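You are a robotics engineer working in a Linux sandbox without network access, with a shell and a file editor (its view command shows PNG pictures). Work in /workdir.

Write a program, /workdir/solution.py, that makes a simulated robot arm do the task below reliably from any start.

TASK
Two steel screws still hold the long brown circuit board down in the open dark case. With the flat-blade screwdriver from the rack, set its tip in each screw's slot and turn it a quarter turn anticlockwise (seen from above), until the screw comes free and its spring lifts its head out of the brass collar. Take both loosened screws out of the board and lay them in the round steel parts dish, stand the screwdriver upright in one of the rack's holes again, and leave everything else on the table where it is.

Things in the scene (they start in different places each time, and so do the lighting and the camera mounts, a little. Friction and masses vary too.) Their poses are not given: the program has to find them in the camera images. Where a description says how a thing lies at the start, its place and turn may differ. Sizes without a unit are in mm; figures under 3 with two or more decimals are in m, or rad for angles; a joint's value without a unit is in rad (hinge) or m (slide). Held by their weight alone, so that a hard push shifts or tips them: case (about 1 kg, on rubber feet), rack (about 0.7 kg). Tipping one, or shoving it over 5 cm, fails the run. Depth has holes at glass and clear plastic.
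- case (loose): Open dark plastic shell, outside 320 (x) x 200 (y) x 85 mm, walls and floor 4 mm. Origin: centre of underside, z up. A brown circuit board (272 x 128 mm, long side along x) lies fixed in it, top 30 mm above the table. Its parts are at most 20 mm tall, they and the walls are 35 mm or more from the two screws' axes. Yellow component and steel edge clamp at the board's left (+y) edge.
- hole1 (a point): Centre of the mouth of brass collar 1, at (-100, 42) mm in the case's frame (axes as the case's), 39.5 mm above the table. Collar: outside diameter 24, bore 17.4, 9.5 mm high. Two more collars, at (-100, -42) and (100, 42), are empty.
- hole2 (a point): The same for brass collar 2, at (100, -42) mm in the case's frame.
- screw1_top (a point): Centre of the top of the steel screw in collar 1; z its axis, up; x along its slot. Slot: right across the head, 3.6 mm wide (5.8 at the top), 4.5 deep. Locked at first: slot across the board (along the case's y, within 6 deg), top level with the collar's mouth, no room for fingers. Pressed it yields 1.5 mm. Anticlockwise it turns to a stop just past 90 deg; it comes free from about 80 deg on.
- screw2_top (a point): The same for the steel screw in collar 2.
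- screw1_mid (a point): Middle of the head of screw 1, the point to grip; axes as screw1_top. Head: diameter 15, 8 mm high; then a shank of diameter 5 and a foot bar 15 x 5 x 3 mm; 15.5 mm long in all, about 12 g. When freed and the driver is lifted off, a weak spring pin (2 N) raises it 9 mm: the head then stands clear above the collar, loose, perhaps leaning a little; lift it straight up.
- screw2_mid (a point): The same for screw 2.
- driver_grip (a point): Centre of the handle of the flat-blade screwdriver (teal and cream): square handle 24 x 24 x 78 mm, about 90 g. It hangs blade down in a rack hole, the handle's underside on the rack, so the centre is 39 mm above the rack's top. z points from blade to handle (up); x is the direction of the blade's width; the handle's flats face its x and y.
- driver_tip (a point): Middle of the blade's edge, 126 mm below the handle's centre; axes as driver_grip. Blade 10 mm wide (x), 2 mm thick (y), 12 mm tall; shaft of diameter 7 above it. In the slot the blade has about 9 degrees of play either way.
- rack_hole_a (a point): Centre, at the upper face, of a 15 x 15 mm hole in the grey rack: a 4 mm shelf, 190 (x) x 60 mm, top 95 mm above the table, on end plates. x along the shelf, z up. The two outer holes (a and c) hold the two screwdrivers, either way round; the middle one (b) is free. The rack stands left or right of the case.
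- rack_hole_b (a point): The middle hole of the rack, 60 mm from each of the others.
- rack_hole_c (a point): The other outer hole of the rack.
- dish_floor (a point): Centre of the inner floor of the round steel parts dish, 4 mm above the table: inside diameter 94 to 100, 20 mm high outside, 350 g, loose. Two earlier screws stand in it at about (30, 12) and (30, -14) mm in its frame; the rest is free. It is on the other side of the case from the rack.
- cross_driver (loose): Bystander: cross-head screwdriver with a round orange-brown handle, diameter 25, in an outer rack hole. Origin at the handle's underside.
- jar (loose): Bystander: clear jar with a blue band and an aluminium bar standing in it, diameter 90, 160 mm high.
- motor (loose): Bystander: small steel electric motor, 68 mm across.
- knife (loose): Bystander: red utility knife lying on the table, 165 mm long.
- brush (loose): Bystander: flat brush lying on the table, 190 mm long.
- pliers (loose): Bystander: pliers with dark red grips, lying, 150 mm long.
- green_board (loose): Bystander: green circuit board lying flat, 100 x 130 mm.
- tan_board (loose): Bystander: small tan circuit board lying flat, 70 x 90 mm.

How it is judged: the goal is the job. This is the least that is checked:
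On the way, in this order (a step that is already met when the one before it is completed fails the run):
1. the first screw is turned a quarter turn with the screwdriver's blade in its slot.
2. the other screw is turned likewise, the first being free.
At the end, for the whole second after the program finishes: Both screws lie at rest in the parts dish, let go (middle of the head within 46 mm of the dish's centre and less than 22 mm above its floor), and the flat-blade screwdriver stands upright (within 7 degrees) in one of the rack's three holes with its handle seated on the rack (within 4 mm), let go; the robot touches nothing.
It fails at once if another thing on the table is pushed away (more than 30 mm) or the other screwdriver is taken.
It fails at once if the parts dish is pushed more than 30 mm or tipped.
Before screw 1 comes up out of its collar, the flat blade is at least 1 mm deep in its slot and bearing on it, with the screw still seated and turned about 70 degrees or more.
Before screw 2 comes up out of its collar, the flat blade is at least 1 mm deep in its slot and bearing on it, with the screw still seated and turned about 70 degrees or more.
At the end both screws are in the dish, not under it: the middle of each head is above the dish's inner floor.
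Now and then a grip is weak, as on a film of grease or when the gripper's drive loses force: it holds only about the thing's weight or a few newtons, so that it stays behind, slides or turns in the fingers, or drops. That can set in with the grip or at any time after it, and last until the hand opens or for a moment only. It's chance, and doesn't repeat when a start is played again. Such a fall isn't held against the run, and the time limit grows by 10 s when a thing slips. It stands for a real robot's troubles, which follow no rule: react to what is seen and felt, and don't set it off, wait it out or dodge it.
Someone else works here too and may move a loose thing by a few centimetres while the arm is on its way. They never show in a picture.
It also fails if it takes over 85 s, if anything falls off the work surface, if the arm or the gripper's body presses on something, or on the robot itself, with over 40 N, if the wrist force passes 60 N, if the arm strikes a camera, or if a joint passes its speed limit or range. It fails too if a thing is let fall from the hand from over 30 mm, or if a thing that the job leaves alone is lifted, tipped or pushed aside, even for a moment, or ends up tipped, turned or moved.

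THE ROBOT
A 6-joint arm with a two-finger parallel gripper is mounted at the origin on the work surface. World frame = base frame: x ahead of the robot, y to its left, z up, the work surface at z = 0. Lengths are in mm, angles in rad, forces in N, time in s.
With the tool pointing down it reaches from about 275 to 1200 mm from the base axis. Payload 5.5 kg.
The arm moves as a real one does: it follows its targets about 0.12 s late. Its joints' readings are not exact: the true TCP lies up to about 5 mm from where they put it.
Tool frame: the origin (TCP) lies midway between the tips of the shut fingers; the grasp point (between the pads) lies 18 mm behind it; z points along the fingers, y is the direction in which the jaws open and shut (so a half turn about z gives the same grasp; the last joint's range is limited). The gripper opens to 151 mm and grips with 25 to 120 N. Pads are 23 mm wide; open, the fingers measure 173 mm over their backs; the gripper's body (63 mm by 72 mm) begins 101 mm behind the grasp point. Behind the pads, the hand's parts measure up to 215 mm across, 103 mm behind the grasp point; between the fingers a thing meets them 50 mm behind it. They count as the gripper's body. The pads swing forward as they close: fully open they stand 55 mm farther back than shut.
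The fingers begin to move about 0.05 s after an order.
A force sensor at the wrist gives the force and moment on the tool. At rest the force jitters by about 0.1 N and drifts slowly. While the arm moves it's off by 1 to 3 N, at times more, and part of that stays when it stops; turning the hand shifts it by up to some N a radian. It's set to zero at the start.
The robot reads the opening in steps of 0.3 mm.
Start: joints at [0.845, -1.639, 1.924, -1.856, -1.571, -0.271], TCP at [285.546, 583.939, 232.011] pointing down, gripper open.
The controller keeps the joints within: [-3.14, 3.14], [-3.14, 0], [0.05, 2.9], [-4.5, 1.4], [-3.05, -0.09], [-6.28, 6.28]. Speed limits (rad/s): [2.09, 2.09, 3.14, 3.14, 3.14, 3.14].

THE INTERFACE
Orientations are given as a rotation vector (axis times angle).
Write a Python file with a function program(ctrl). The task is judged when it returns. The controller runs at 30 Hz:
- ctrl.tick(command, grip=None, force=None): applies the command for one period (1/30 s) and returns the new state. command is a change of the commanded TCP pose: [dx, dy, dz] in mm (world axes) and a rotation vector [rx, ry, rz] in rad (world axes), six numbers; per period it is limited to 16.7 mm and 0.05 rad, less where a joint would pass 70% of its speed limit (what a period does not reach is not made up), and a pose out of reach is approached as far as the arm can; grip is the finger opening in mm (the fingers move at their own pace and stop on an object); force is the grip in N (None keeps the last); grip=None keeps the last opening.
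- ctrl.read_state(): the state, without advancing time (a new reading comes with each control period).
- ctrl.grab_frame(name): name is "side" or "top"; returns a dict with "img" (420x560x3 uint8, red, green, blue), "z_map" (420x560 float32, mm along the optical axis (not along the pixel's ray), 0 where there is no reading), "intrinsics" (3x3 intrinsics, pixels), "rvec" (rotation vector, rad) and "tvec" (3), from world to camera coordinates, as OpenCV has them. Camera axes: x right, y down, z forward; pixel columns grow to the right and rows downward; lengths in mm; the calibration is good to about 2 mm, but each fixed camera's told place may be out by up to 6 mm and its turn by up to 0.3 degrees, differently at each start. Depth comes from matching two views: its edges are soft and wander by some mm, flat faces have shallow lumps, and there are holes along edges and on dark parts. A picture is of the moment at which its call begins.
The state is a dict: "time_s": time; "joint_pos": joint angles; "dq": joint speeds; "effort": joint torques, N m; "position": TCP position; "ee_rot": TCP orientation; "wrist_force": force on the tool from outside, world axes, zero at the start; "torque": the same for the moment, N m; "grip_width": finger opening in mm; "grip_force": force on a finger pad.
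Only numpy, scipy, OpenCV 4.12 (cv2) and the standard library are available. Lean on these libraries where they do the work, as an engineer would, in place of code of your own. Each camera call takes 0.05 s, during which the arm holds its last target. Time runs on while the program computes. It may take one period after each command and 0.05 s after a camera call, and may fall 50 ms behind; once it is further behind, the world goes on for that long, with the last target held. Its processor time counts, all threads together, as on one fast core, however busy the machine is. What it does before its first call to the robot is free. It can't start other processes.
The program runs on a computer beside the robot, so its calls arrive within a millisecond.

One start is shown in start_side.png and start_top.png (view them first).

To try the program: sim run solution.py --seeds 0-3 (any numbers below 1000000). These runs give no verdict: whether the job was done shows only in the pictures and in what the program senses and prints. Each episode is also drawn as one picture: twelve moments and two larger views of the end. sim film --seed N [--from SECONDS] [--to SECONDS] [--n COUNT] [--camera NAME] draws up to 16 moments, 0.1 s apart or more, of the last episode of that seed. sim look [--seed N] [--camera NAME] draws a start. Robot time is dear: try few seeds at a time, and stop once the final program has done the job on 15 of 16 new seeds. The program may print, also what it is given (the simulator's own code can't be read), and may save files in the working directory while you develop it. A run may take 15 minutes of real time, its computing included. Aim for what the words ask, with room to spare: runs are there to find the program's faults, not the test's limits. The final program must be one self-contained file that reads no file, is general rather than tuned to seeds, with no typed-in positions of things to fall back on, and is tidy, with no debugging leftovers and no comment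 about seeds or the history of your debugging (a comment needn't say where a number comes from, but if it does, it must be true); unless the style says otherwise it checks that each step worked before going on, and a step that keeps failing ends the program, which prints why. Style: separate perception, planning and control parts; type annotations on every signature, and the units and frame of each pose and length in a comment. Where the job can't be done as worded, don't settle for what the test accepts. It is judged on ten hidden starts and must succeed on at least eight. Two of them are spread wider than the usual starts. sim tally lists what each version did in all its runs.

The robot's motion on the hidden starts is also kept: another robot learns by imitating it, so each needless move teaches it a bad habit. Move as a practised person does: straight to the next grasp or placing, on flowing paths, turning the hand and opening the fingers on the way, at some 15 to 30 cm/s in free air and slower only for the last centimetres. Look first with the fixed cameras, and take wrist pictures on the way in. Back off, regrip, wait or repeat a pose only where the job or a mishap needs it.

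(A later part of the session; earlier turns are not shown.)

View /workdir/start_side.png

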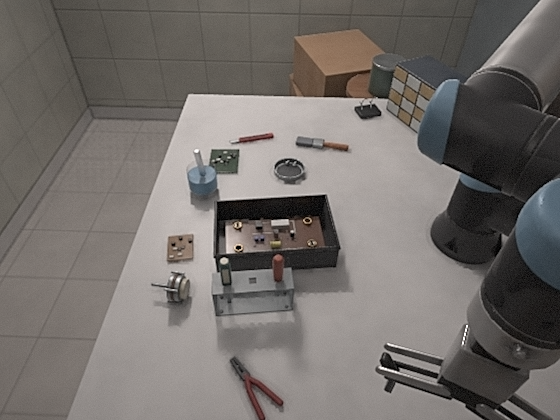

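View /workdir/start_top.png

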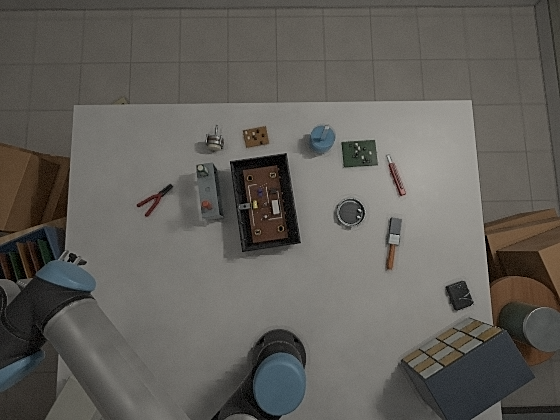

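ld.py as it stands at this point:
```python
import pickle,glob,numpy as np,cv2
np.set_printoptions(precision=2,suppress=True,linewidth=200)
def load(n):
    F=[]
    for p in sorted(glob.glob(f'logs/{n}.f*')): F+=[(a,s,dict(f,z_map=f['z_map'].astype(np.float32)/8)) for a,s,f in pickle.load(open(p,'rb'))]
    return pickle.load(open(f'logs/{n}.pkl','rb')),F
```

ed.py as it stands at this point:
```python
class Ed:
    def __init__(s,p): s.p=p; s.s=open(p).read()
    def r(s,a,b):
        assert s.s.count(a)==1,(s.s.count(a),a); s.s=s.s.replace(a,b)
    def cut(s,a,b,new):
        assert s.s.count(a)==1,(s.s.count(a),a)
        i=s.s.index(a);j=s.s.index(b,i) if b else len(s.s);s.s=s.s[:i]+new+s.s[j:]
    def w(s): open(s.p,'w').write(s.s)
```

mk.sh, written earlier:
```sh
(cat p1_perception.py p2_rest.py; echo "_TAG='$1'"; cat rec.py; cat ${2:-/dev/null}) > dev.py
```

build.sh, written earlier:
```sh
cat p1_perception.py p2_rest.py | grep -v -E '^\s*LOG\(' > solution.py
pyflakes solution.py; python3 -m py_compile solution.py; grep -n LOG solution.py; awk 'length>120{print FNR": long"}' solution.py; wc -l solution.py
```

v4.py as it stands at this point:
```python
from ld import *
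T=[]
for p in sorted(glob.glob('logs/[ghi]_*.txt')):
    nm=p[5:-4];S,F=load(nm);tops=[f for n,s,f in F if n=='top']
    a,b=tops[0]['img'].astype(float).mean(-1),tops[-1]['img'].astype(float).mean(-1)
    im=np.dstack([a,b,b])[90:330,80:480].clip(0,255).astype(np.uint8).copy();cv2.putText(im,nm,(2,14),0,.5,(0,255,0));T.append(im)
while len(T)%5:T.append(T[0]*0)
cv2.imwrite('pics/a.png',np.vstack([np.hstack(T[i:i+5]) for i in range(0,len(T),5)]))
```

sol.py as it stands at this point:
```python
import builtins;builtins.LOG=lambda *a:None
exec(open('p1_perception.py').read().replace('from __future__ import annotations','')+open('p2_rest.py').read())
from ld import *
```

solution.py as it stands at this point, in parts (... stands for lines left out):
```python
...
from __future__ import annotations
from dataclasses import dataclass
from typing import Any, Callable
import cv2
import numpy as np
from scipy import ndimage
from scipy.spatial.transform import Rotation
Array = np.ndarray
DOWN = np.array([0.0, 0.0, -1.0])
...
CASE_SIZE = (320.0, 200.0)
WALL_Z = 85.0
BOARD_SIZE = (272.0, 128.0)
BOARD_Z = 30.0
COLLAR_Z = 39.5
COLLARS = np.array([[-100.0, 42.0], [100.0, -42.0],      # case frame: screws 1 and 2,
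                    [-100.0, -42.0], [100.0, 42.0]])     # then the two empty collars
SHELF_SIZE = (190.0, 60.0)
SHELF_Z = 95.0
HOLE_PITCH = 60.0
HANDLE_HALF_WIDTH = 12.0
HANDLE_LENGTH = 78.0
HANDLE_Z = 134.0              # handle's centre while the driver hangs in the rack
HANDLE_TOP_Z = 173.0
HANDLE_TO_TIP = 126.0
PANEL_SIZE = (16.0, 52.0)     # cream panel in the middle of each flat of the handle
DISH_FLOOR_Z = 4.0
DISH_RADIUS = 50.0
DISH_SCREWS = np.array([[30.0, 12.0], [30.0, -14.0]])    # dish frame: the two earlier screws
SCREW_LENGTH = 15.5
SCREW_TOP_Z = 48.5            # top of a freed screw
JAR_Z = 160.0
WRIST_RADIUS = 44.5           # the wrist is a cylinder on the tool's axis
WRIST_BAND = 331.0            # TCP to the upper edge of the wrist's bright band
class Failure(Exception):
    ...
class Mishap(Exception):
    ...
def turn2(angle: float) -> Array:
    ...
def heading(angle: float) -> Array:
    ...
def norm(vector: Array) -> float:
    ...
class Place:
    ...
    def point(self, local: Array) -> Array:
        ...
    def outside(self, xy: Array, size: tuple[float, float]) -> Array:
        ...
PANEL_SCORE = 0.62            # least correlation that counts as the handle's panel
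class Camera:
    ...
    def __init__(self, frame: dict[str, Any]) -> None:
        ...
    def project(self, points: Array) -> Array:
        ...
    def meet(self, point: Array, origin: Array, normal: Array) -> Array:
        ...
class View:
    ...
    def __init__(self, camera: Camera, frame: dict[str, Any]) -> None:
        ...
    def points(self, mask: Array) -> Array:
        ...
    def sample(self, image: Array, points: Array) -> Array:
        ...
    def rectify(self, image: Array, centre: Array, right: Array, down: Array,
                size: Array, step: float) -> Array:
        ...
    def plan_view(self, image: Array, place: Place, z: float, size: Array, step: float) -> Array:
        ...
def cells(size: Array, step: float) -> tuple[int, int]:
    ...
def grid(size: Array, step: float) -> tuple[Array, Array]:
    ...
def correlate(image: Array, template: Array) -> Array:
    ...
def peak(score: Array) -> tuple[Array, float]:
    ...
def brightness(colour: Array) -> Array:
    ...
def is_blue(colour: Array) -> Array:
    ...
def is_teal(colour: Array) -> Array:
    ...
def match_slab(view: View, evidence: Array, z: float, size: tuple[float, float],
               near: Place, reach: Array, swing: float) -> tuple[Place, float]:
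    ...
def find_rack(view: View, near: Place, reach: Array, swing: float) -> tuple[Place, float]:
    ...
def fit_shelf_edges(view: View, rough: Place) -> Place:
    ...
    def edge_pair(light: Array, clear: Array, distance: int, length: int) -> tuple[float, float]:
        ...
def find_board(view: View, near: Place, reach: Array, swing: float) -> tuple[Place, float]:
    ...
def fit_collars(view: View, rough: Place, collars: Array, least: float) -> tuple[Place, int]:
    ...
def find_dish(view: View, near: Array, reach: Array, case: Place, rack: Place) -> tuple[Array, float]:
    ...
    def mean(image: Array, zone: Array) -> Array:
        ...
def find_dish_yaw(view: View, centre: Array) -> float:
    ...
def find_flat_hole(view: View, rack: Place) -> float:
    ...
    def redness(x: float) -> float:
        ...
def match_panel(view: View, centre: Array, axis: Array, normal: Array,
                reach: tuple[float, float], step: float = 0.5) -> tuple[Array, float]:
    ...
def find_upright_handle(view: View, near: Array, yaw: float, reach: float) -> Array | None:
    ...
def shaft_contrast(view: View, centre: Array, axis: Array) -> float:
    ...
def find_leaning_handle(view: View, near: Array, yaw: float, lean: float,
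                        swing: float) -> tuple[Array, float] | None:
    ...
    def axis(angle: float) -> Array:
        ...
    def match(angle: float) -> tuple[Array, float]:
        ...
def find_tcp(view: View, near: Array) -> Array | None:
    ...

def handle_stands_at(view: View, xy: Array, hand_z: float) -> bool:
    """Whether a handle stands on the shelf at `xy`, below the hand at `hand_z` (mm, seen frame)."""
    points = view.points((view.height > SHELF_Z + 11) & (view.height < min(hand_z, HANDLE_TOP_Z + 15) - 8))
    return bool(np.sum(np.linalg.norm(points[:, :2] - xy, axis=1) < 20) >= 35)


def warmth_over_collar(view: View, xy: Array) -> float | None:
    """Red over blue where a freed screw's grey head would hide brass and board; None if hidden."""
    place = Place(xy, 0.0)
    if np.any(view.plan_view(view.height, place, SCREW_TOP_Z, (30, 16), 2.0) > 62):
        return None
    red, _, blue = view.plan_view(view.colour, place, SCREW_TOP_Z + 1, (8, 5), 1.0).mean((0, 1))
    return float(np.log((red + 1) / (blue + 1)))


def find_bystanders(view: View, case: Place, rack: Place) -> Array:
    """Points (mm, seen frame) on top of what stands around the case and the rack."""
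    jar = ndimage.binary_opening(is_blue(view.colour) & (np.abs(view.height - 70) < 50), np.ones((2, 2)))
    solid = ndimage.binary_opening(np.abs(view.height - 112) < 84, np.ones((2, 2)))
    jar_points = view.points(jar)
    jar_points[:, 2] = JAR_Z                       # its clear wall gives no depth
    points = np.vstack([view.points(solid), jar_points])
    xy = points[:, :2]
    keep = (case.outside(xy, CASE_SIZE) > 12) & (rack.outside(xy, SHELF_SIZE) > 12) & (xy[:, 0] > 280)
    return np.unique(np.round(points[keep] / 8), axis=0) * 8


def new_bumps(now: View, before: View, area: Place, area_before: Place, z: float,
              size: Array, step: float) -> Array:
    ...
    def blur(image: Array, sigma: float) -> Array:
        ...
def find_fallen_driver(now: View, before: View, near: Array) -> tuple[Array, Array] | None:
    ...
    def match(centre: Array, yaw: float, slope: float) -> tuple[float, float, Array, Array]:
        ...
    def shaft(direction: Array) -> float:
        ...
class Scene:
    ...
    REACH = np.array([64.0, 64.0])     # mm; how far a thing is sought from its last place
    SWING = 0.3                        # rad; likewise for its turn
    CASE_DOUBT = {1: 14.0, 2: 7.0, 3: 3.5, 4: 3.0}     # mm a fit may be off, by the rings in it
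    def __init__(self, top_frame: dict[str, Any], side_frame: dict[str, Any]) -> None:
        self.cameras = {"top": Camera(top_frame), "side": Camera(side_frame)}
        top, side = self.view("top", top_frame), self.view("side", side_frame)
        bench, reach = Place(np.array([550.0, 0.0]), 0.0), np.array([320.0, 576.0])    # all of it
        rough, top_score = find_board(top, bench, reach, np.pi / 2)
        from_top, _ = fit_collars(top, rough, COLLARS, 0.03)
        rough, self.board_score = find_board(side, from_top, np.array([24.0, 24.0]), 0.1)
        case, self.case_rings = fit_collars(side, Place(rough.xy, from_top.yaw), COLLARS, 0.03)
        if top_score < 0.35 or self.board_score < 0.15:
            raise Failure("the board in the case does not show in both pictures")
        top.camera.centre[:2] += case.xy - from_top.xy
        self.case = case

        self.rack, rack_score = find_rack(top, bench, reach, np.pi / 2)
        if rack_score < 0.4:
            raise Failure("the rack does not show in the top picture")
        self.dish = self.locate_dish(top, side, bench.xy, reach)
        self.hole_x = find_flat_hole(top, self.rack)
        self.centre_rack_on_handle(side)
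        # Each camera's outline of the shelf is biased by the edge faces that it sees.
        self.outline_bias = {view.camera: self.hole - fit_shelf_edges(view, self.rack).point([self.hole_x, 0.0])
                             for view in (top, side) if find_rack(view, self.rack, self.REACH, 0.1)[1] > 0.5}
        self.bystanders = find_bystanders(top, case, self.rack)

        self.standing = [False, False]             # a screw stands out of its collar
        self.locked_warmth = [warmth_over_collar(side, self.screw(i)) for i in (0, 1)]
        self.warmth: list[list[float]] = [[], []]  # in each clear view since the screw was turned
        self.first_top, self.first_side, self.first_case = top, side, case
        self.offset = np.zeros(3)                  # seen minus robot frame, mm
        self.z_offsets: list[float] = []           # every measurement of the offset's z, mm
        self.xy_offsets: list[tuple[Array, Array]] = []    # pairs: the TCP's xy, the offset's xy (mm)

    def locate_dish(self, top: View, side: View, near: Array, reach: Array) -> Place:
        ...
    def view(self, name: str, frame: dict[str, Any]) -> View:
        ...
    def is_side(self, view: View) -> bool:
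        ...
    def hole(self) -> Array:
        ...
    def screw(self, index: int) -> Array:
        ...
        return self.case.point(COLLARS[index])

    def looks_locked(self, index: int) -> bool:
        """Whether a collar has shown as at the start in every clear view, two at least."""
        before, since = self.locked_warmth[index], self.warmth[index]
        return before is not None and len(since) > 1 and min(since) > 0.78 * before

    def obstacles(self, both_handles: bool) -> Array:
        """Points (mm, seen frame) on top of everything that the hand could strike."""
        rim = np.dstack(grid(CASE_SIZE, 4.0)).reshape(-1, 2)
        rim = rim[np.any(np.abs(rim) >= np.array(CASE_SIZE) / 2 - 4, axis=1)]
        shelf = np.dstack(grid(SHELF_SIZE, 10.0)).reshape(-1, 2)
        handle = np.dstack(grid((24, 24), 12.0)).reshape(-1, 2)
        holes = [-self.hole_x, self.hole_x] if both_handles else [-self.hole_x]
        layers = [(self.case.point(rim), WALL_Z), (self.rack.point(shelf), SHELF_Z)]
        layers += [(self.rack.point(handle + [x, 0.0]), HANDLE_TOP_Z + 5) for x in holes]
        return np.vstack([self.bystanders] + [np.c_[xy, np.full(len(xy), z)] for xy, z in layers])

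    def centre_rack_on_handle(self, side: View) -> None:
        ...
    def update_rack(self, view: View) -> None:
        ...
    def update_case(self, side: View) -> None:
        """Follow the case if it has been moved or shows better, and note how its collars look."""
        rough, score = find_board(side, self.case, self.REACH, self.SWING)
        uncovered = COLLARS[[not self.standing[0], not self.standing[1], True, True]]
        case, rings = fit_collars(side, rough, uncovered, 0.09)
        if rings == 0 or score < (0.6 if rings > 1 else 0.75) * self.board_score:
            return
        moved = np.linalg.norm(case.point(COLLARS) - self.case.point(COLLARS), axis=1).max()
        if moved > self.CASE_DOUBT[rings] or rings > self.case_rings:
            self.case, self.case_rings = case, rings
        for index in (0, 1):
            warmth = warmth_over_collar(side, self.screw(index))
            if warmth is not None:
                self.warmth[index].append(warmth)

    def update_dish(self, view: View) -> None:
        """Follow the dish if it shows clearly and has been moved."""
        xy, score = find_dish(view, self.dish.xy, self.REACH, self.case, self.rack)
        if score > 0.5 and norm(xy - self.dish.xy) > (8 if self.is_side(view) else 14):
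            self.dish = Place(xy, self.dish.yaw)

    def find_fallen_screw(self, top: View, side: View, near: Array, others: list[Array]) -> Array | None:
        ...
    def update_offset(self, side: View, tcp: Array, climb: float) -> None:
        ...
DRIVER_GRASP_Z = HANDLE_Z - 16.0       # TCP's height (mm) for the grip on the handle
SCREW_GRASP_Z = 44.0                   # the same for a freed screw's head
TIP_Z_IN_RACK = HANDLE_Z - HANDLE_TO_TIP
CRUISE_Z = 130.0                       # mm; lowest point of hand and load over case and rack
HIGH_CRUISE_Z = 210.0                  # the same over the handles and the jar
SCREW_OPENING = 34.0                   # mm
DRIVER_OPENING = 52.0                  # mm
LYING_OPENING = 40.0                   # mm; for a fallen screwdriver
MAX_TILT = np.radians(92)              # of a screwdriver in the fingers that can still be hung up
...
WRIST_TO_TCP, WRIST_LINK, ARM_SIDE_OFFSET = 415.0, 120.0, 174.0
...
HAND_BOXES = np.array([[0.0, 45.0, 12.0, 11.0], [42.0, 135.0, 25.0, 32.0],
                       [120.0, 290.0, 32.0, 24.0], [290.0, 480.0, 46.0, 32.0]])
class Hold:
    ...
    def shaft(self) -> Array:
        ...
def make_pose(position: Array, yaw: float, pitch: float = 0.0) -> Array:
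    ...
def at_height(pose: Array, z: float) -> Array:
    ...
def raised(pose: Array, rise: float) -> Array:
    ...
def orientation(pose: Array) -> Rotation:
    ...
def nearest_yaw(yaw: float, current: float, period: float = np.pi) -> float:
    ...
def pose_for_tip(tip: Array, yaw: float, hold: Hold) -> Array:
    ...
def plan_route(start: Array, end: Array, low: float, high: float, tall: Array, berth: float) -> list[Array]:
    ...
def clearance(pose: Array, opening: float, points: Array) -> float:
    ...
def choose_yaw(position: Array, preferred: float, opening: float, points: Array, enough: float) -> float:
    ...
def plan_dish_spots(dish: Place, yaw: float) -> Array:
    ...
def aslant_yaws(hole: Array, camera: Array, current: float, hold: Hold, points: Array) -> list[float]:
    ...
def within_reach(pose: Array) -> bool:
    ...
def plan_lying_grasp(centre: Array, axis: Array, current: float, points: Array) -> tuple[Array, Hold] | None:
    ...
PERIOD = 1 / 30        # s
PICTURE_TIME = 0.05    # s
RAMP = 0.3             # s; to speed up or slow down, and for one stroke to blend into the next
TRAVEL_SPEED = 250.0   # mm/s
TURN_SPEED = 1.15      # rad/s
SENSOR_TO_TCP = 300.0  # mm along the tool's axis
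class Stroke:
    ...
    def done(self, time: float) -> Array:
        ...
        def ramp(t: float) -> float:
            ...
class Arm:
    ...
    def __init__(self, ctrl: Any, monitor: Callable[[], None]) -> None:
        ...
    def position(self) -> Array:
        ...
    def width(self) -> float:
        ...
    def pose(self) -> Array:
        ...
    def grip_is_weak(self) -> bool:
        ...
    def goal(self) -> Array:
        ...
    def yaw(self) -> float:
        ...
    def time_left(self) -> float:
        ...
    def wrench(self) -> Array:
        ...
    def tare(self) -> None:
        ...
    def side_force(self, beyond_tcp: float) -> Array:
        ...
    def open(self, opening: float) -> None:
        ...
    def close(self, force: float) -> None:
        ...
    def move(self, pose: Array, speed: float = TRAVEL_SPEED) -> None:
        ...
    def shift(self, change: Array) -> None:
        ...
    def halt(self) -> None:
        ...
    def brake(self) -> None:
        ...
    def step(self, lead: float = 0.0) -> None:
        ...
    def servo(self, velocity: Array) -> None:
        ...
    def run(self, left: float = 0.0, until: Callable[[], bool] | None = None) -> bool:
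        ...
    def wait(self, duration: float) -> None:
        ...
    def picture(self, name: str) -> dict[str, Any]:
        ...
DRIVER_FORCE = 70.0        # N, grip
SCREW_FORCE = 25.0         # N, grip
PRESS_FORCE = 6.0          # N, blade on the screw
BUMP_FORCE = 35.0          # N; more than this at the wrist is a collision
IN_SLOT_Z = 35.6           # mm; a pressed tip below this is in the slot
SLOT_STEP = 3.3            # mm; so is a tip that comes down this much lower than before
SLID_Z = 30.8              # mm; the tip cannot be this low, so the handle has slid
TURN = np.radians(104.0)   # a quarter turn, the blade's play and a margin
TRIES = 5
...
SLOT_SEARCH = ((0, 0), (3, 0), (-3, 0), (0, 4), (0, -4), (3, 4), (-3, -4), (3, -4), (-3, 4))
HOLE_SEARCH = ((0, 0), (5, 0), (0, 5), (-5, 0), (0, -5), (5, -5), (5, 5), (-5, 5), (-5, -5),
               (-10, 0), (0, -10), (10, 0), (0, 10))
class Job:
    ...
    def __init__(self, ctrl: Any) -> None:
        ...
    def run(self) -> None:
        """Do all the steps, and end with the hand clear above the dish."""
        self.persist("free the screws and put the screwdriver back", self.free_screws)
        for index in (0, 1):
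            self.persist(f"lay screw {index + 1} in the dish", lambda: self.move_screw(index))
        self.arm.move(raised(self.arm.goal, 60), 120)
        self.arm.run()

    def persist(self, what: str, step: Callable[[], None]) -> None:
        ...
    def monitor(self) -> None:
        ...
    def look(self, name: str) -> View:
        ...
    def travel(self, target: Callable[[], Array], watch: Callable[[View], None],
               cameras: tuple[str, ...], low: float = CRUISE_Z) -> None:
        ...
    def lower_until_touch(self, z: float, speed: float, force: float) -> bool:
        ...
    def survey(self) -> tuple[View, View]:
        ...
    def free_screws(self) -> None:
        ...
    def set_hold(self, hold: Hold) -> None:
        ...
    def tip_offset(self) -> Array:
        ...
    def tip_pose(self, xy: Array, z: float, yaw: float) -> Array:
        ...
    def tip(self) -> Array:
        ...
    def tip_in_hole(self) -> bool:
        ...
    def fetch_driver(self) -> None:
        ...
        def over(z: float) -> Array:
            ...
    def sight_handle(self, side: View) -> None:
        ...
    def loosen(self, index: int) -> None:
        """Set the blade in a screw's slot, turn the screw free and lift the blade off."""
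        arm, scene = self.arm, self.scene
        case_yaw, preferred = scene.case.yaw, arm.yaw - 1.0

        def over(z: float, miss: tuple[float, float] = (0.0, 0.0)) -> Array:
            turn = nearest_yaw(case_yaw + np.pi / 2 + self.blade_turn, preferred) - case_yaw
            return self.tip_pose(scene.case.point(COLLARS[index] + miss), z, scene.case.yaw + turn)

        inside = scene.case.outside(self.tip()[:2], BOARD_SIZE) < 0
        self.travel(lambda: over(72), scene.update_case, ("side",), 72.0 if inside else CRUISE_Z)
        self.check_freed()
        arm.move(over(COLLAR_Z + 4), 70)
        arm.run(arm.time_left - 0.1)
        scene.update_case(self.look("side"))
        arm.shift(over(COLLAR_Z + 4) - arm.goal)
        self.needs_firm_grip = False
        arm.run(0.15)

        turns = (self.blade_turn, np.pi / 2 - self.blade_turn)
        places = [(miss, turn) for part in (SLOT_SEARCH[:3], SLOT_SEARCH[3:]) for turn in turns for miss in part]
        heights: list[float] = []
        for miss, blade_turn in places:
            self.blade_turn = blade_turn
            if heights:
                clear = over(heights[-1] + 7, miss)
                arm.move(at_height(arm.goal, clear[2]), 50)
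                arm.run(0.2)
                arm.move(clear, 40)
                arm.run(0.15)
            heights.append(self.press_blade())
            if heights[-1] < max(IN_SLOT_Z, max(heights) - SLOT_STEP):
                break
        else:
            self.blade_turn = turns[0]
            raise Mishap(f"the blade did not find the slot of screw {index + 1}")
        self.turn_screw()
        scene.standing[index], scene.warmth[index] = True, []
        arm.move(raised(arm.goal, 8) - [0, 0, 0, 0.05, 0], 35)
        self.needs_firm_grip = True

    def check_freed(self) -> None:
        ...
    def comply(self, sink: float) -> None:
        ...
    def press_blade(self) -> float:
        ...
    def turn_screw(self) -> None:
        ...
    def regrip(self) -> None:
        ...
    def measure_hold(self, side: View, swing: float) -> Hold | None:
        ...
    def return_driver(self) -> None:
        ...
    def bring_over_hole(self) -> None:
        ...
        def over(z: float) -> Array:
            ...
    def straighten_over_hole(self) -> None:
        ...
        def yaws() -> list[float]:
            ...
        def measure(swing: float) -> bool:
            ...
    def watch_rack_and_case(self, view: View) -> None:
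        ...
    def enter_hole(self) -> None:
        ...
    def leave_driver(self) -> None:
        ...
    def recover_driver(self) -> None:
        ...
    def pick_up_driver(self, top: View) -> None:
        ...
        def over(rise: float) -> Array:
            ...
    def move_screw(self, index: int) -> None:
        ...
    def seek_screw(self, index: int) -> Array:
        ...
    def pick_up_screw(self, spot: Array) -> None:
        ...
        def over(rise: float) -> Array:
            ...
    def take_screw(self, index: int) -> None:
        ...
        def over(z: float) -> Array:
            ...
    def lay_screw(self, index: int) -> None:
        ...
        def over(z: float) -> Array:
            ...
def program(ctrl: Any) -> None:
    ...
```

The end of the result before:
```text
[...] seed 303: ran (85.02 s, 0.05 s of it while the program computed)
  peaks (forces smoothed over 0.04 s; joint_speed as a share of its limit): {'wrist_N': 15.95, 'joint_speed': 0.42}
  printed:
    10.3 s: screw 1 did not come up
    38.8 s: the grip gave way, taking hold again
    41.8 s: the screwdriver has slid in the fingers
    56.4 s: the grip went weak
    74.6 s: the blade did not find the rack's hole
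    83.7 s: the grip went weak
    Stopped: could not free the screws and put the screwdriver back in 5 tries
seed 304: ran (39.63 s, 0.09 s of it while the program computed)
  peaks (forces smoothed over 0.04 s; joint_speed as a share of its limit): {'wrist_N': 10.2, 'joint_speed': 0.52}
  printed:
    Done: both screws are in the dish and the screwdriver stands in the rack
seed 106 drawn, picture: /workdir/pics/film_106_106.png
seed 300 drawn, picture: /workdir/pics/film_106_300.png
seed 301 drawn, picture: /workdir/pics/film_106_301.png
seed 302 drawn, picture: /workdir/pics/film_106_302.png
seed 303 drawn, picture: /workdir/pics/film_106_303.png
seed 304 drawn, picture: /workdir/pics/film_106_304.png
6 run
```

```bash
cd /workdir && sim film --seed 303 --from 5 --to 12 --n 12 --camera side; sh mk.sh m; sim run dev.py --seeds 303 | cut -c1-150 | head -70
```

```text
picture: /workdir/pics/part_3_303.png
seed 303: stopped at 85.00 s: out of time (85.0 s, 0.1 s of it while the program computed)
  peaks (forces smoothed over 0.04 s; joint_speed as a share of its limit): {'wrist_N': 15.66, 'joint_speed': 0.42}
  printed:
    10.3 s: screw 1 did not come up
    41.5 s: screw 1 did not come up
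    70.8 s: screw 1 did not come up
    Traceback (most recent call last):
      File "/workdir/dev.py", line 1708, in program
        try: _prog(r)
             ~~~~~^^^
      File "/workdir/dev.py", line 1684, in program
        Job(ctrl).run()
        ~~~~~~~~~~~~~^^
      File "/workdir/dev.py", line 1104, in run
        self.persist("free the screws and put the screwdriver back", self.free_screws)
        ~~~~~~~~~~~~^^^^^^^^^^^^^^^^^^^^^^^^^^^^^^^^^^^^^^^^^^^^^^^^^^^^^^^^^^^^^^^^^^
      File "/workdir/dev.py", line 1114, in persist
        return step()
      File "/workdir/dev.py", line 1203, in free_screws
        self.loosen(scene.standing.index(False))
        ~~~~~~~~~~~^^^^^^^^^^^^^^^^^^^^^^^^^^^^^
      File "/workdir/dev.py", line 1293, in loosen
        self.travel(lambda: over(72), scene.update_case, ("side",), 72.0 if inside else CRUISE_Z)
        ~~~~~~~~~~~^^^^^^^^^^^^^^^^^^^^^^^^^^^^^^^^^^^^^^^^^^^^^^^^^^^^^^^^^^^^^^^^^^^^^^^^^^^^^^
      File "/workdir/dev.py", line 1168, in travel
        watch(self.look(cameras[(len(looks) - count) % len(cameras)]))
              ~~~~~~~~~^^^^^^^^^^^^^^^^^^^^^^^^^^^^^^^^^^^^^^^^^^^^^^
      File "/workdir/dev.py", line 1141, in look
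        view = self.scene.view(name, self.arm.picture(name))
                                     ~~~~~~~~~~~~~~~~^^^^^^
      File "/workdir/dev.py", line 1047, in picture
        self.step(lead=PICTURE_TIME / 2)
        ~~~~~~~~~^^^^^^^^^^^^^^^^^^^^^^^
      File "/workdir/dev.py", line 1016, in step
        self.state = self.ctrl.tick(np.r_[change[:3], turn.as_rotvec()], self.opening, self.grip_force)
                     ~~~~~~~~~~~~~~^^^^^^^^^^^^^^^^^^^^^^^^^^^^^^^^^^^^^^^^^^^^^^^^^^^^^^^^^^^^^^^^^^^^
      File "/workdir/dev.py", line 1700, in tick
        st=s.c.tick(command,grip,force); s.S.append((st,np.array(command),grip)); return st
    Over: ended
    
    LOG logs/m_55220 t=85.0
    2.67 GRIP 22.91 [-0.59 -0.38  7.29 -0.11  0.2   0.01] [ 0.79 -0.1   0.   -0.    0.  ]
    6.53 SEATED [ 0.31 -0.02 33.39] [ 0.15 -0.32]
    13.77 HOLD (array([ -1.98,  -0.  , 112.43]), np.float64(-0.7467511889381568))
    14.58 HOLD (array([ -2.48,  -0.  , 111.89]), np.float64(-0.9175647412630876))
    16.47 ENTERED (0, 0) [-0.03 -0.27 -0.45  0.   -0.01  0.  ]
    18.13 RACKED 6.80 [-0.68 -0.62  2.74 -0.14  0.07  0.01]
    19.73 GRIP 22.91 [-0.24 -0.13  6.71 -0.11  0.21 -0.  ] [-0.31 -0.21  0.02  0.    0.  ]
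    22.15 CASE MOVED 0.62 3 [ 0.06 -4.83] 0.04
    22.97 PECK (0, 0) 0.00 41.18
    24.23 PECK (3, 0) 0.00 41.29
    25.60 PECK (-3, 0) 0.00 41.41
    27.93 PECK (0, 0) 1.57 43.56
    29.17 PECK (3, 0) 1.57 43.45
    30.53 PECK (-3, 0) 1.57 42.92
    33.23 PECK (0, 4) 0.00 41.26
    34.53 PECK (0, -4) 0.00 42.04
    36.07 PECK (3, 4) 0.00 41.46
    37.57 SEATED [-3.11 -4.06 39.96] [ 0.45 -0.77]
    40.03 CASE MOVED 0.63 3 [-0.26  5.05] -0.05
    43.18 CASE MOVED 0.63 4 [ 0.1  -0.03] -0.00
    44.90 HOLD (array([ -0.15,   0.  , 112.53]), np.float64(-0.38277985136413273))
    45.72 HOLD (array([  0.98,   0.  , 110.85]), np.float64(-0.443394590491441))
    47.63 ENTERED (0, 0) [-0.19 -0.32  0.24  0.   -0.01  0.  ]
    49.23 RACKED 7.64 [-1.17 -1.44  9.34 -0.38  0.51  0.  ]
    50.83 GRIP 22.91 [-0.05 -0.04  7.16 -0.07  0.14 -0.01] [-0.12 -0.46  0.02  0.    0.  ]
    53.77 PECK (0, 0) 0.00 46.33
    55.10 PECK (3, 0) 0.00 45.58
    56.37 PECK (-3, 0) 0.00 45.97
    58.83 PECK (0, 0) 1.57 46.33
```

```bash
cd /workdir && grep -E "warmth| case " logs/m_55220.txt | head -40; cat > v12.py <<'EOF'
from sol import *
S,F=load('m_55220');sc=Scene(F[0][2],F[1][2]);T=[]
for n,st,f in F:
    if n=='side' and st['time_s']<20:
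        v=sc.view(n,f);R=[]
        for k in (0,1):
          u=v.camera.project(np.r_[sc.screw(k),44]);im=cv2.resize(cv2.getRectSubPix(v.colour.astype(np.uint8),(24,24),(float(u[0]),float(u[1]))),(120,120),interpolation=cv2.INTER_CUBIC)
          cv2.putText(im,'%.1f'%st['time_s'],(2,12),0,.4,(0,255,0));R.append(im)
        T.append(np.vstack(R))
cv2.imwrite('pics/a.png',(np.hstack(T[:16])[...,::-1]*1.2).clip(0,255).astype(np.uint8))
EOF
python3 v12.py
```

View /workdir/pics/a.png

```text
3.70 case 0.66 4 [-0.12 -0.09  0.02  0.17]
3.70 warmth 0 False 0.31 0.33
3.70 warmth 1 False 0.29 0.28
4.35 case 0.58 3 [-0.33 -0.64  0.1   0.17]
4.35 warmth 0 False 0.30 0.33
4.35 warmth 1 False 0.29 0.28
4.90 case 0.64 3 [-0.24 -0.51  0.   -0.05]
4.90 warmth 0 False 0.30 0.33
4.90 warmth 1 False 0.29 0.28
5.15 case 0.64 3 [-0.31 -0.68  0.04 -0.02]
5.15 warmth 0 False 0.30 0.33
5.15 warmth 1 False 0.29 0.28
9.03 case 0.62 2 [-1.34 -4.97  1.16 -0.13]
9.03 warmth 0 True 0.31 0.33
9.03 warmth 1 False 0.28 0.28
9.68 case 0.65 3 [-0.36 -0.19 -0.31 -0.1 ]
9.68 warmth 0 True 0.31 0.33
9.68 warmth 1 False 0.29 0.28
10.23 case 0.65 3 [-0.29 -0.08 -0.18  0.11]
10.23 warmth 0 True 0.33 0.33
10.23 warmth 1 False 0.29 0.28
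12.05 case 0.64 4 [ 0.02 -0.42  0.14 -0.19]
12.05 warmth 0 False 0.36 0.33
12.05 warmth 1 False 0.29 0.28
13.25 case 0.64 4 [-0.08 -0.41  0.19  0.09]
13.25 warmth 0 False 0.33 0.33
13.25 warmth 1 False 0.28 0.28
20.73 case 0.63 4 [-0.22 -0.58  0.14  0.09]
20.73 warmth 0 False 0.34 0.33
20.73 warmth 1 False 0.29 0.28
21.38 case 0.59 3 [-0.3  -1.11  0.29  0.01]
21.38 warmth 0 False 0.31 0.33
21.38 warmth 1 False 0.28 0.28
21.93 case 0.64 3 [-0.3  -1.02  0.22 -0.04]
21.93 warmth 0 False 0.31 0.33
21.93 warmth 1 False 0.29 0.28
22.15 case 0.62 3 [-2.03 -8.97  2.14 -0.69]
22.15 warmth 0 False 0.41 0.33
22.15 warmth 1 False 0.32 0.28
40.03 case 0.63 3 [ 1.96  9.42 -2.48  0.67]
```

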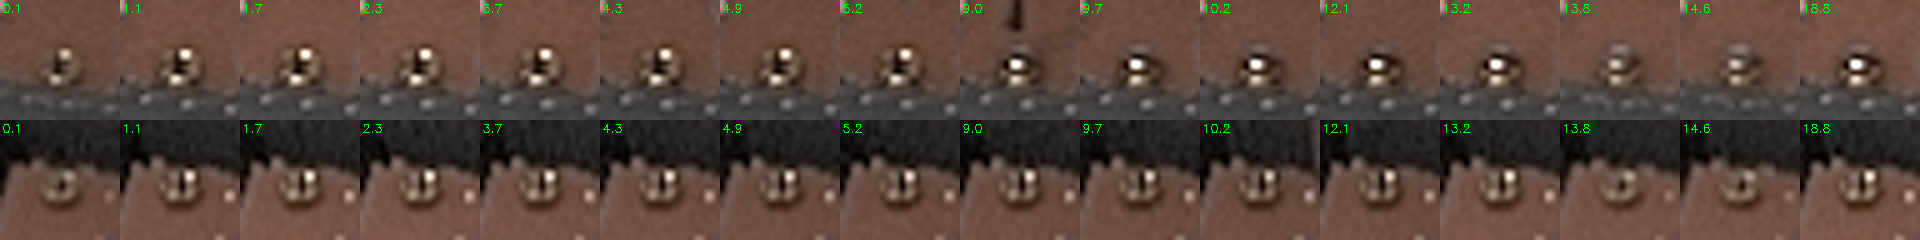

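```bash
cd /workdir && cat > v13.py <<'EOF'
from ld import *
for p in sorted(glob.glob('logs/[him]_*.txt')):
    n=p[5:-4];S=pickle.load(open(f'logs/{n}.pkl','rb'));t=np.array([s[0]['time_s'] for s in S]);P=np.array([s[0]['position'] for s in S]);Fz=np.array([s[0]['wrist_force'][2] for s in S]);Tz=np.array([s[0]['torque'][2] for s in S])
    L=[l.split() for l in open(p)];seats=[float(w[0]) for w in L if len(w)>1 and w[1]=='SEATED']
    for ts in seats[:2]:
        tt=[float(w[0]) for w in L if len(w)>1 and w[1]=='turn' and ts<float(w[0])<ts+3]
        i=np.argmin(abs(t-tt[-1]));i0=np.argmin(abs(t-ts));z0=P[i,2]
        pre=np.median(Fz[i0-22:i0-12]);j=i+np.arange(0,18)
        print(n,'dz',np.round(P[j[::2],2]-z0,1),'F',np.round(Fz[j[::2]]-pre,1),'Tz',np.round((Tz[i0:i+6:8]-Tz[i0-3])*1000))
EOF
python3 v13.py | cut -c1-220
```

```text
h_23101 dz [ 0.   0.   0.   0.3  1.1  2.7  5.7 11.4 19.8] F [ 4.8  5.   4.2  1.9  1.   0.2 -1.2 -1.1 -0.3] Tz [ -1. -12.  -1.   2.  -4.  -8.  -9. -10.]
h_23101 dz [ 0.  -0.   0.   0.3  1.   2.5  5.6 11.3 20.5] F [ 5.3  5.3  4.5  2.4  0.7 -0.  -1.3 -1.6 -0.9] Tz [-3. -9.  7.  6.  3.  2.  2. -9.]
h_38182 dz [ 0.  -0.   0.   0.3  1.1  2.7  5.7 11.3 19.3] F [ 5.   5.   4.1  1.7  0.7  0.  -2.2 -1.9 -0.9] Tz [ -8. -21. -21. -21. -30. -17. -10.  -4.]
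h_38182 dz [ 0.  -0.   0.   0.3  1.   2.5  5.5 11.2 20.4] F [ 5.2  6.1  5.3  2.9  0.9  0.2 -1.2 -1.5 -2. ] Tz [ -6. -27.  -7. -26.  -6. -19.   1.  10.]
h_42223 dz [ 0.   0.   0.   0.3  1.1  2.6  5.7 11.3 19.8] F [ 5.6  5.6  4.9  2.7  0.7  0.1 -1.5 -2.  -0.1] Tz [ -7. -13.  12.  -2.   7.  -2. -14. -37.]
h_42223 dz [ 0.   0.   0.   0.3  1.   2.6  5.6 11.3 20.5] F [ 5.8  5.3  4.8  3.   1.4  0.3 -0.8 -1.2 -0.9] Tz [ -1.  -6. -18.  -4. -15. -10. -32. -47.]
h_54723 dz [ 0.  -0.   0.   0.2  1.   2.7  5.7 11.4 20. ] F [ 6.3  5.8  5.   1.8  1.3  0.2 -0.8 -1.7 -0.2] Tz [  0.  -8. -19. -15. -18. -14. -17. -10.]
h_54723 dz [ 0.  -0.   0.   0.3  1.   2.6  5.7 11.4 20.6] F [ 5.9  5.5  4.4  2.3  0.9  0.5 -1.  -1.7 -1.5] Tz [ 10.  -3. -10. -21.  -8.  -9.  -7.   6.]
h_61700 dz [ 0.   0.   0.1  0.3  1.1  2.7  5.8 11.3 19.4] F [ 5.4  5.2  4.3  2.1  0.8  0.3 -0.8 -1.3  0. ] Tz [  4. -12.  -6.  -7.  -9.  -4.  -3.   2.]
h_61700 dz [ 0.   0.   0.1  0.3  1.   2.7  5.7 11.3 20.6] F [ 5.5  6.2  4.9  2.5  0.7  0.4 -0.4 -1.8 -1.1] Tz [  5. -15.  -8. -25. -13. -17.  10.   2.]
h_64797 dz [ 0.  -0.   0.   0.2  1.   2.6  5.7 11.3 19.8] F [ 5.   5.7  5.   1.5  0.8 -0.1 -1.3 -1.8  0.1] Tz [-12. -19. -10.  -5.  -0.  -5.   1.  -4.]
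h_64797 dz [ 0.   0.   0.1  0.3  1.   2.6  5.7 11.3 20.6] F [ 5.7  5.9  4.7  2.4  1.4  0.5 -1.  -1.5 -1.3] Tz [ 3.  2.  2.  8.  9.  2.  9. 13.]
i_29025 dz [ 0.   0.   0.   0.3  1.   2.6  5.7 11.3 19.7] F [ 5.1  5.6  4.4  1.8  0.5  0.2 -1.6 -1.6 -0.4] Tz [  1. -10. -23. -24. -28. -26. -35. -45.]
i_29025 dz [ 0.   0.   0.   0.3  1.   2.6  5.6 11.2 20.5] F [ 4.7  4.8  4.1  2.   0.9  0.5 -0.8 -2.7 -1.7] Tz [ 11.  -0.   3.   2. -10. -12. -17. -16.]
i_38065 dz [ 0.   0.   0.   0.3  1.   2.6  5.7 11.3 19.6] F [ 5.8  5.2  4.3  1.4  0.7  0.6 -0.9 -1.6 -0.9] Tz [ 10. -17. -16.   3.  -6.  10.   9.   8.]
i_38065 dz [ 0.  -0.   0.   0.3  0.9  2.5  5.6 11.2 20.5] F [ 5.8  5.6  4.9  2.4  1.2  0.7 -0.6 -1.2 -1.6] Tz [  6. -14.  -1.   0.   4.  -0.  12.  17.]
i_54723 dz [ 0.  -0.   0.   0.2  1.   2.7  5.6 11.4 20. ] F [ 5.7  6.3  5.2  1.9  1.1  0.4 -1.1 -1.5 -0.3] Tz [ -2. -12. -12. -12. -15. -22. -18.  -7.]
i_54723 dz [ 0.  -0.   0.   0.3  1.   2.6  5.7 11.3 20.6] F [ 5.7  5.4  4.6  2.2  1.   0.7 -1.3 -1.9 -1.7] Tz [ 13.   1.  -8. -23. -15. -11. -15.   4.]
i_56313 dz [ 0.  -0.   0.   0.3  1.   2.6  5.6 11.2 19.5] F [ 5.8  5.6  5.   2.7  1.1  1.  -0.5 -1.4 -0.3] Tz [  4. -14.  -2.   3. -13. -18. -30. -38.]
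i_56313 dz [ 0.   0.   0.1  0.3  1.1  2.6  5.6 11.3 20.5] F [ 6.   5.8  5.   2.6  0.9  0.5 -1.2 -1.  -1.6] Tz [  6. -18.  -4.  -2. -10. -19. -28. -42.]
i_57271 dz [ 0.   0.   0.   0.3  1.1  2.7  5.7 11.4 19.8] F [ 5.6  5.4  4.2  1.6  0.1 -0.5 -1.2 -1.8 -0.9] Tz [-11. -12.  40.  58.  93. 117. 117. 108.]
i_57271 dz [ 0.  -0.   0.   0.3  1.   2.5  5.5 11.2 20.5] F [ 5.1  4.9  4.4  2.3  0.1 -0.5 -1.4 -2.  -2.4] Tz [  0.  -8.  20.  38.  68.  84. 106. 103.]
i_64797 dz [ 0.   0.   0.1  0.3  1.1  2.7  5.7 11.4 19.8] F [ 5.3  5.   4.7  2.1  1.1 -0.2 -0.8 -1.7 -0.4] Tz [  0. -14.  -7.  -8.  -5.  -4.  -3.  -9.]
i_64797 dz [ 0.   0.   0.1  0.3  1.   2.6  5.6 11.3 20.5] F [ 5.6  5.9  5.2  1.8  1.   0.  -1.1 -1.7 -1.5] Tz [ 1. -8.  7. -5.  3.  6.  4. 16.]
m_55220 dz [ 0.   0.   0.1  0.3  1.1  2.7  5.7 11.4 19.6] F [ 5.5  5.5  4.5  1.8  0.8  0.3 -1.2 -2.  -0.9] Tz [   8.  -15.  -20.  -49.  -72.  -85. -125. -124.]
m_55220 dz [ 0.   0.   0.1  0.3  1.   2.5  5.5 11.  18.5] F [ 6.8  6.3  5.4  2.2 -0.7 -0.9 -1.4 -2.2 -0.1] Tz [  10.   -3.  -23.  -43.  -63.  -82. -102. -125.]
```

```bash
cd /workdir && cat > v14.py <<'EOF'
from sol import *
def feat(v,xy):
    pl=Place(xy,0.)
    if np.any(v.plan_view(v.height,pl,SCREW_TOP_Z,(30,16),2.)>62): return None
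    c=np.log(v.plan_view(v.colour,pl,SCREW_TOP_Z,(16,14),1.)+10);h=v.plan_view(v.height,pl,SCREW_TOP_Z,(10,10),1.)
    return c-c.mean(),np.nanmean(h) if np.isfinite(h).any() else np.nan
A=[];B=[]
for pth in sorted(glob.glob('logs/[ghijm]_*.txt')):
  nm=pth[5:-4]
  if nm in('g_23101','g_61700'):continue
  S,F=load(nm);sc=Scene(F[0][2],F[1][2]);L=[l.split() for l in open(pth)]
  seats=[float(w[0]) for w in L if len(w)>1 and w[1]=='SEATED'][:2];end=min([float(w[0]) for w in L if len(w)>1 and w[1]=='ENTERED' and float(w[0])>seats[0]])
  V=[(st['time_s'],sc.view(n,f)) for n,st,f in F if n=='side' and st['time_s']<end]
  for k in (0,1):
    if k==1 and nm=='m_55220':continue
    ref=feat(sc.first_side,sc.screw(k))
    if ref is None: continue
    lo=[];up=[]
    for t,v in V[1:]:
      f=feat(v,sc.screw(k))
      if f is None: continue
      (lo if t<seats[k] else up).append((np.sqrt(np.mean((f[0]-ref[0])**2)),f[1]-ref[1],warmth_over_collar(v,sc.screw(k))/sc.locked_warmth[k]))
    if lo and up:
      lo,up=np.array(lo),np.array(up)
      print(nm,k,'locked med',np.nanmedian(lo,0),'max',np.nanmax(lo,0)[:2],' up n%d med'%len(up),np.nanmedian(up,0),'max',np.nanmax(up,0)[:2])
EOF
python3 v14.py 2>/dev/null
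```

```text
g_35378 0 locked med [0.02 0.54 1.  ] max [0.02 1.78]  up n6 med [0.66 7.09 0.53] max [0.66 7.54]
g_35378 1 locked med [0.04 0.14 0.94] max [0.07 1.71]  up n3 med [0.69 7.71 0.39] max [0.71 8.21]
g_41327 0 locked med [ 0.03 -0.73  0.99] max [0.04 0.5 ]  up n7 med [0.32 7.96 0.41] max [0.33 9.81]
g_41327 1 locked med [0.03 1.44 0.99] max [0.09 4.71]  up n1 med [0.42 7.79 0.29] max [0.42 7.79]
g_49094 0 locked med [ 0.03 -0.18  1.04] max [0.04 1.3 ]  up n7 med [0.2 8.  0.6] max [0.2  9.85]
g_49094 1 locked med [0.06 9.66 0.97] max [ 0.08 12.95]  up n3 med [ 0.36 17.51  0.39] max [ 0.37 19.06]
g_63114 0 locked med [0.03 1.3  1.02] max [0.04 2.47]  up n9 med [0.29 9.4  0.76] max [ 0.3  10.52]
g_63114 1 locked med [0.03 0.   1.02] max [0.04 2.7 ]  up n5 med [0.44 6.77 0.43] max [ 0.45 10.39]
h_23101 0 locked med [ 0.13 -0.02  1.02] max [0.14 1.09]  up n7 med [0.31 7.05 0.44] max [0.33 9.51]
h_23101 1 locked med [0.08 5.1  1.06] max [0.09 8.37]  up n3 med [ 0.33 14.69  0.33] max [ 0.33 15.18]
h_38182 0 locked med [ 0.14 -2.55  0.91] max [ 0.17 -1.71]  up n7 med [0.36 4.49 0.48] max [0.38 6.7 ]
h_38182 1 locked med [0.15 0.32 1.14] max [0.21 1.32]  up n3 med [0.35 6.84 0.74] max [0.37 9.1 ]
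h_42223 0 locked med [0.1  1.07 1.07] max [0.11 2.21]  up n10 med [0.28 8.76 0.52] max [ 0.29 10.38]
h_42223 1 locked med [0.05 1.6  1.  ] max [0.06 3.61]  up n6 med [ 0.37 10.64  0.33] max [ 0.38 12.83]
h_54723 0 locked med [ 0.02 -1.13  0.97] max [0.03 0.94]  up n6 med [0.71 6.9  0.11] max [0.71 7.73]
h_54723 1 locked med [ 0.06 -2.79  1.01] max [0.1  1.86]  up n3 med [0.6  7.19 0.54] max [0.61 8.15]
h_61700 0 locked med [ 0.28 -0.43  0.95] max [0.32 1.03]  up n7 med [0.56 5.43 0.3 ] max [0.57 8.3 ]
h_61700 1 locked med [ 0.21 -1.89  1.08] max [0.22 1.52]  up n3 med [0.78 7.51 0.27] max [0.79 8.76]
h_64797 0 locked med [0.27 1.36 0.9 ] max [0.34 3.31]  up n7 med [0.94 8.14 0.16] max [0.96 9.15]
h_64797 1 locked med [ 0.31 -0.14  0.84] max [0.32 1.5 ]  up n3 med [0.79 7.75 0.53] max [0.79 8.11]
i_29025 0 locked med [ 0.02 -1.53  1.  ] max [0.03 0.38]  up n7 med [0.3  6.08 0.48] max [0.31 6.4 ]
i_29025 1 locked med [ 0.04 -1.86  1.01] max [0.11 0.92]  up n3 med [0.34 6.04 0.41] max [0.35 7.74]
i_38065 0 locked med [0.03 1.16 1.01] max [0.04 2.7 ]  up n7 med [0.4  8.73 0.46] max [ 0.42 10.98]
i_38065 1 locked med [0.04 3.82 1.  ] max [0.07 7.69]  up n3 med [ 0.36 13.13  0.3 ] max [ 0.37 14.11]
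i_54723 0 locked med [ 0.02 -1.59  0.97] max [0.03 0.2 ]  up n6 med [0.64 7.15 0.32] max [0.65 7.25]
i_54723 1 locked med [ 0.06 -1.06  1.01] max [0.09 0.73]  up n3 med [0.56 7.66 0.48] max [0.57 7.77]
i_56313 0 locked med [ 0.03 -0.22  1.  ] max [0.03 0.7 ]  up n7 med [0.23 8.54 0.48] max [ 0.26 11.09]
i_56313 1 locked med [0.08 2.58 1.02] max [ 0.16 10.55]  up n3 med [ 0.78 10.04  0.39] max [ 0.79 11.88]
i_57271 0 locked med [0.03 1.74 1.02] max [0.04 6.36]  up n7 med [ 0.37 10.52  0.6 ] max [ 0.46 11.83]
i_57271 1 locked med [ 0.05 -4.29  0.98] max [ 0.07 -2.44]  up n3 med [0.47 6.03 0.35] max [0.48 7.07]
i_64797 0 locked med [0.28 0.98 0.86] max [0.32 2.12]  up n7 med [0.78 7.86 0.36] max [ 0.79 10.43]
i_64797 1 locked med [ 0.31 -0.63  0.84] max [0.32 0.77]  up n3 med [0.72 6.47 0.44] max [0.73 7.03]
j_27185 0 locked med [0.04 1.16 0.97] max [0.04 3.44]  up n7 med [0.28 8.4  0.62] max [0.29 9.21]
j_27185 1 locked med [0.05 4.77 1.02] max [0.08 7.84]  up n3 med [ 0.31 12.93  0.43] max [ 0.33 14.51]
j_41388 0 locked med [ 0.18 -0.27  1.08] max [0.3  1.31]  up n9 med [0.24 7.04 0.59] max [0.28 9.18]
j_41388 1 locked med [0.11 0.39 0.99] max [0.16 1.52]  up n1 med [ 0.35 14.79  0.29] max [ 0.35 14.79]
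j_48351 0 locked med [0.11 2.77 0.99] max [0.12 3.92]  up n9 med [0.37 8.67 0.42] max [0.38 9.37]
j_48351 1 locked med [0.08 1.25 1.03] max [0.18 3.65]  up n5 med [0.33 9.38 0.43] max [ 0.35 10.72]
j_50281 0 locked med [ 0.06 -1.35  0.98] max [0.09 0.08]  up n7 med [0.3  6.45 0.36] max [0.31 6.99]
j_50281 1 locked med [0.11 1.73 1.02] max [0.14 4.43]  up n3 med [0.37 9.11 0.35] max [0.38 9.18]
m_55220 0 locked med [ 0.18 -1.59  0.92] max [ 0.19 -0.23]  up n7 med [0.65 5.95 0.96] max [0.69 8.21]
```

```bash
cd /workdir && cat > fix13.py <<'EOF'
from ed import Ed
e=Ed('p1_perception.py')
e.cut('def warmth_over_collar(','def find_bystanders','''def look_over_collar(view: View, xy: Array) -> tuple[float, float] | None:
    """Red over blue, and height (mm), where a freed screw's grey head would hide brass and board.

    `xy` (mm, seen frame) is the collar's centre. None if something hides the place.
    """
    place = Place(xy, 0.0)
    heights = view.plan_view(view.height, place, SCREW_TOP_Z, (10, 10), 1.0)
    if np.any(view.plan_view(view.height, place, SCREW_TOP_Z, (30, 16), 2.0) > 62) or np.isnan(heights).all():
        return None
    red, _, blue = view.plan_view(view.colour, place, SCREW_TOP_Z + 1, (8, 5), 1.0).mean((0, 1))
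    return float(np.log((red + 1) / (blue + 1))), float(np.nanmean(heights))


''')
e.w()
e=Ed('p2_rest.py')
e.cut('''        self.locked_warmth = [''','''        self.first_top,''','''        self.locked_looks = [look_over_collar(side, self.screw(i)) for i in (0, 1)]
        self.shown_up: list[list[bool]] = [[], []]     # in each clear view since the screw was turned
''')
e.cut('''        """Whether a collar has shown as at the start''','''    def obstacles''','''        """Whether a collar has shown as at the start in every clear view, two at least."""
        return len(self.shown_up[index]) > 1 and not any(self.shown_up[index])

''')
e.cut('''        for index in (0, 1):
            warmth = warmth_over''','''    def update_dish''','''        for index, locked in enumerate(self.locked_looks):
            now = look_over_collar(side, self.screw(index))
            LOG('warmth', index, self.standing[index], now, locked)
            if locked is not None and now is not None:
                self.shown_up[index].append(now[0] < 0.78 * locked[0] or now[1] > locked[1] + 3.5)

''')
e.r("scene.standing[index], scene.warmth[index] = True, []","scene.standing[index], scene.shown_up[index] = True, []")
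e.r("< max(IN_SLOT_Z, max(heights) - SLOT_STEP):","< np.clip(max(heights) - SLOT_STEP, IN_SLOT_Z, IN_SLOT_Z + 3):")
e.w()
EOF
python3 fix13.py; sh build.sh; grep -n warmth solution.py; sim run solution.py --seeds 303,400-404
```

```text
1664 solution.py
seed 303: ran (36.32 s, 0.1 s of it while the program computed)
  peaks (forces smoothed over 0.04 s; joint_speed as a share of its limit): {'wrist_N': 10.07, 'joint_speed': 0.55}
  printed:
    Done: both screws are in the dish and the screwdriver stands in the rack
seed 400: ran (38.75 s, 0.08 s of it while the program computed)
  peaks (forces smoothed over 0.04 s; joint_speed as a share of its limit): {'wrist_N': 10.21, 'joint_speed': 0.56}
  printed:
    Done: both screws are in the dish and the screwdriver stands in the rack
seed 401: ran (36.17 s, 0.17 s of it while the program computed)
  peaks (forces smoothed over 0.04 s; joint_speed as a share of its limit): {'wrist_N': 10.51, 'joint_speed': 0.46}
  printed:
    29.4 s: the grip went weak
    Done: both screws are in the dish and the screwdriver stands in the rack
seed 402: ran (44.13 s, 0.09 s of it while the program computed)
  peaks (forces smoothed over 0.04 s; joint_speed as a share of its limit): {'wrist_N': 10.5, 'joint_speed': 0.56}
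  printed:
    26.8 s: the grip went weak
    27.9 s: the grip went weak
    36.5 s: the grip went weak
    Done: both screws are in the dish and the screwdriver stands in the rack
seed 403: ran (39.92 s, 0.08 s of it while the program computed)
  peaks (forces smoothed over 0.04 s; joint_speed as a share of its limit): {'wrist_N': 10.35, 'joint_speed': 0.42}
  printed:
    Done: both screws are in the dish and the screwdriver stands in the rack
seed 404: ran (35.47 s, 0.05 s of it while the program computed)
  peaks (forces smoothed over 0.04 s; joint_speed as a share of its limit): {'wrist_N': 9.67, 'joint_speed': 0.41}
  printed:
    Done: both screws are in the dish and the screwdriver stands in the rack
seed 303 drawn, picture: /workdir/pics/film_113_303.png
seed 400 drawn, picture: /workdir/pics/film_113_400.png
seed 401 drawn, picture: /workdir/pics/film_113_401.png
seed 402 drawn, picture: /workdir/pics/film_113_402.png
seed 403 drawn, picture: /workdir/pics/film_113_403.png
seed 404 drawn, picture: /workdir/pics/film_113_404.png
6 run
```

View /workdir/pics/film_106_303.png

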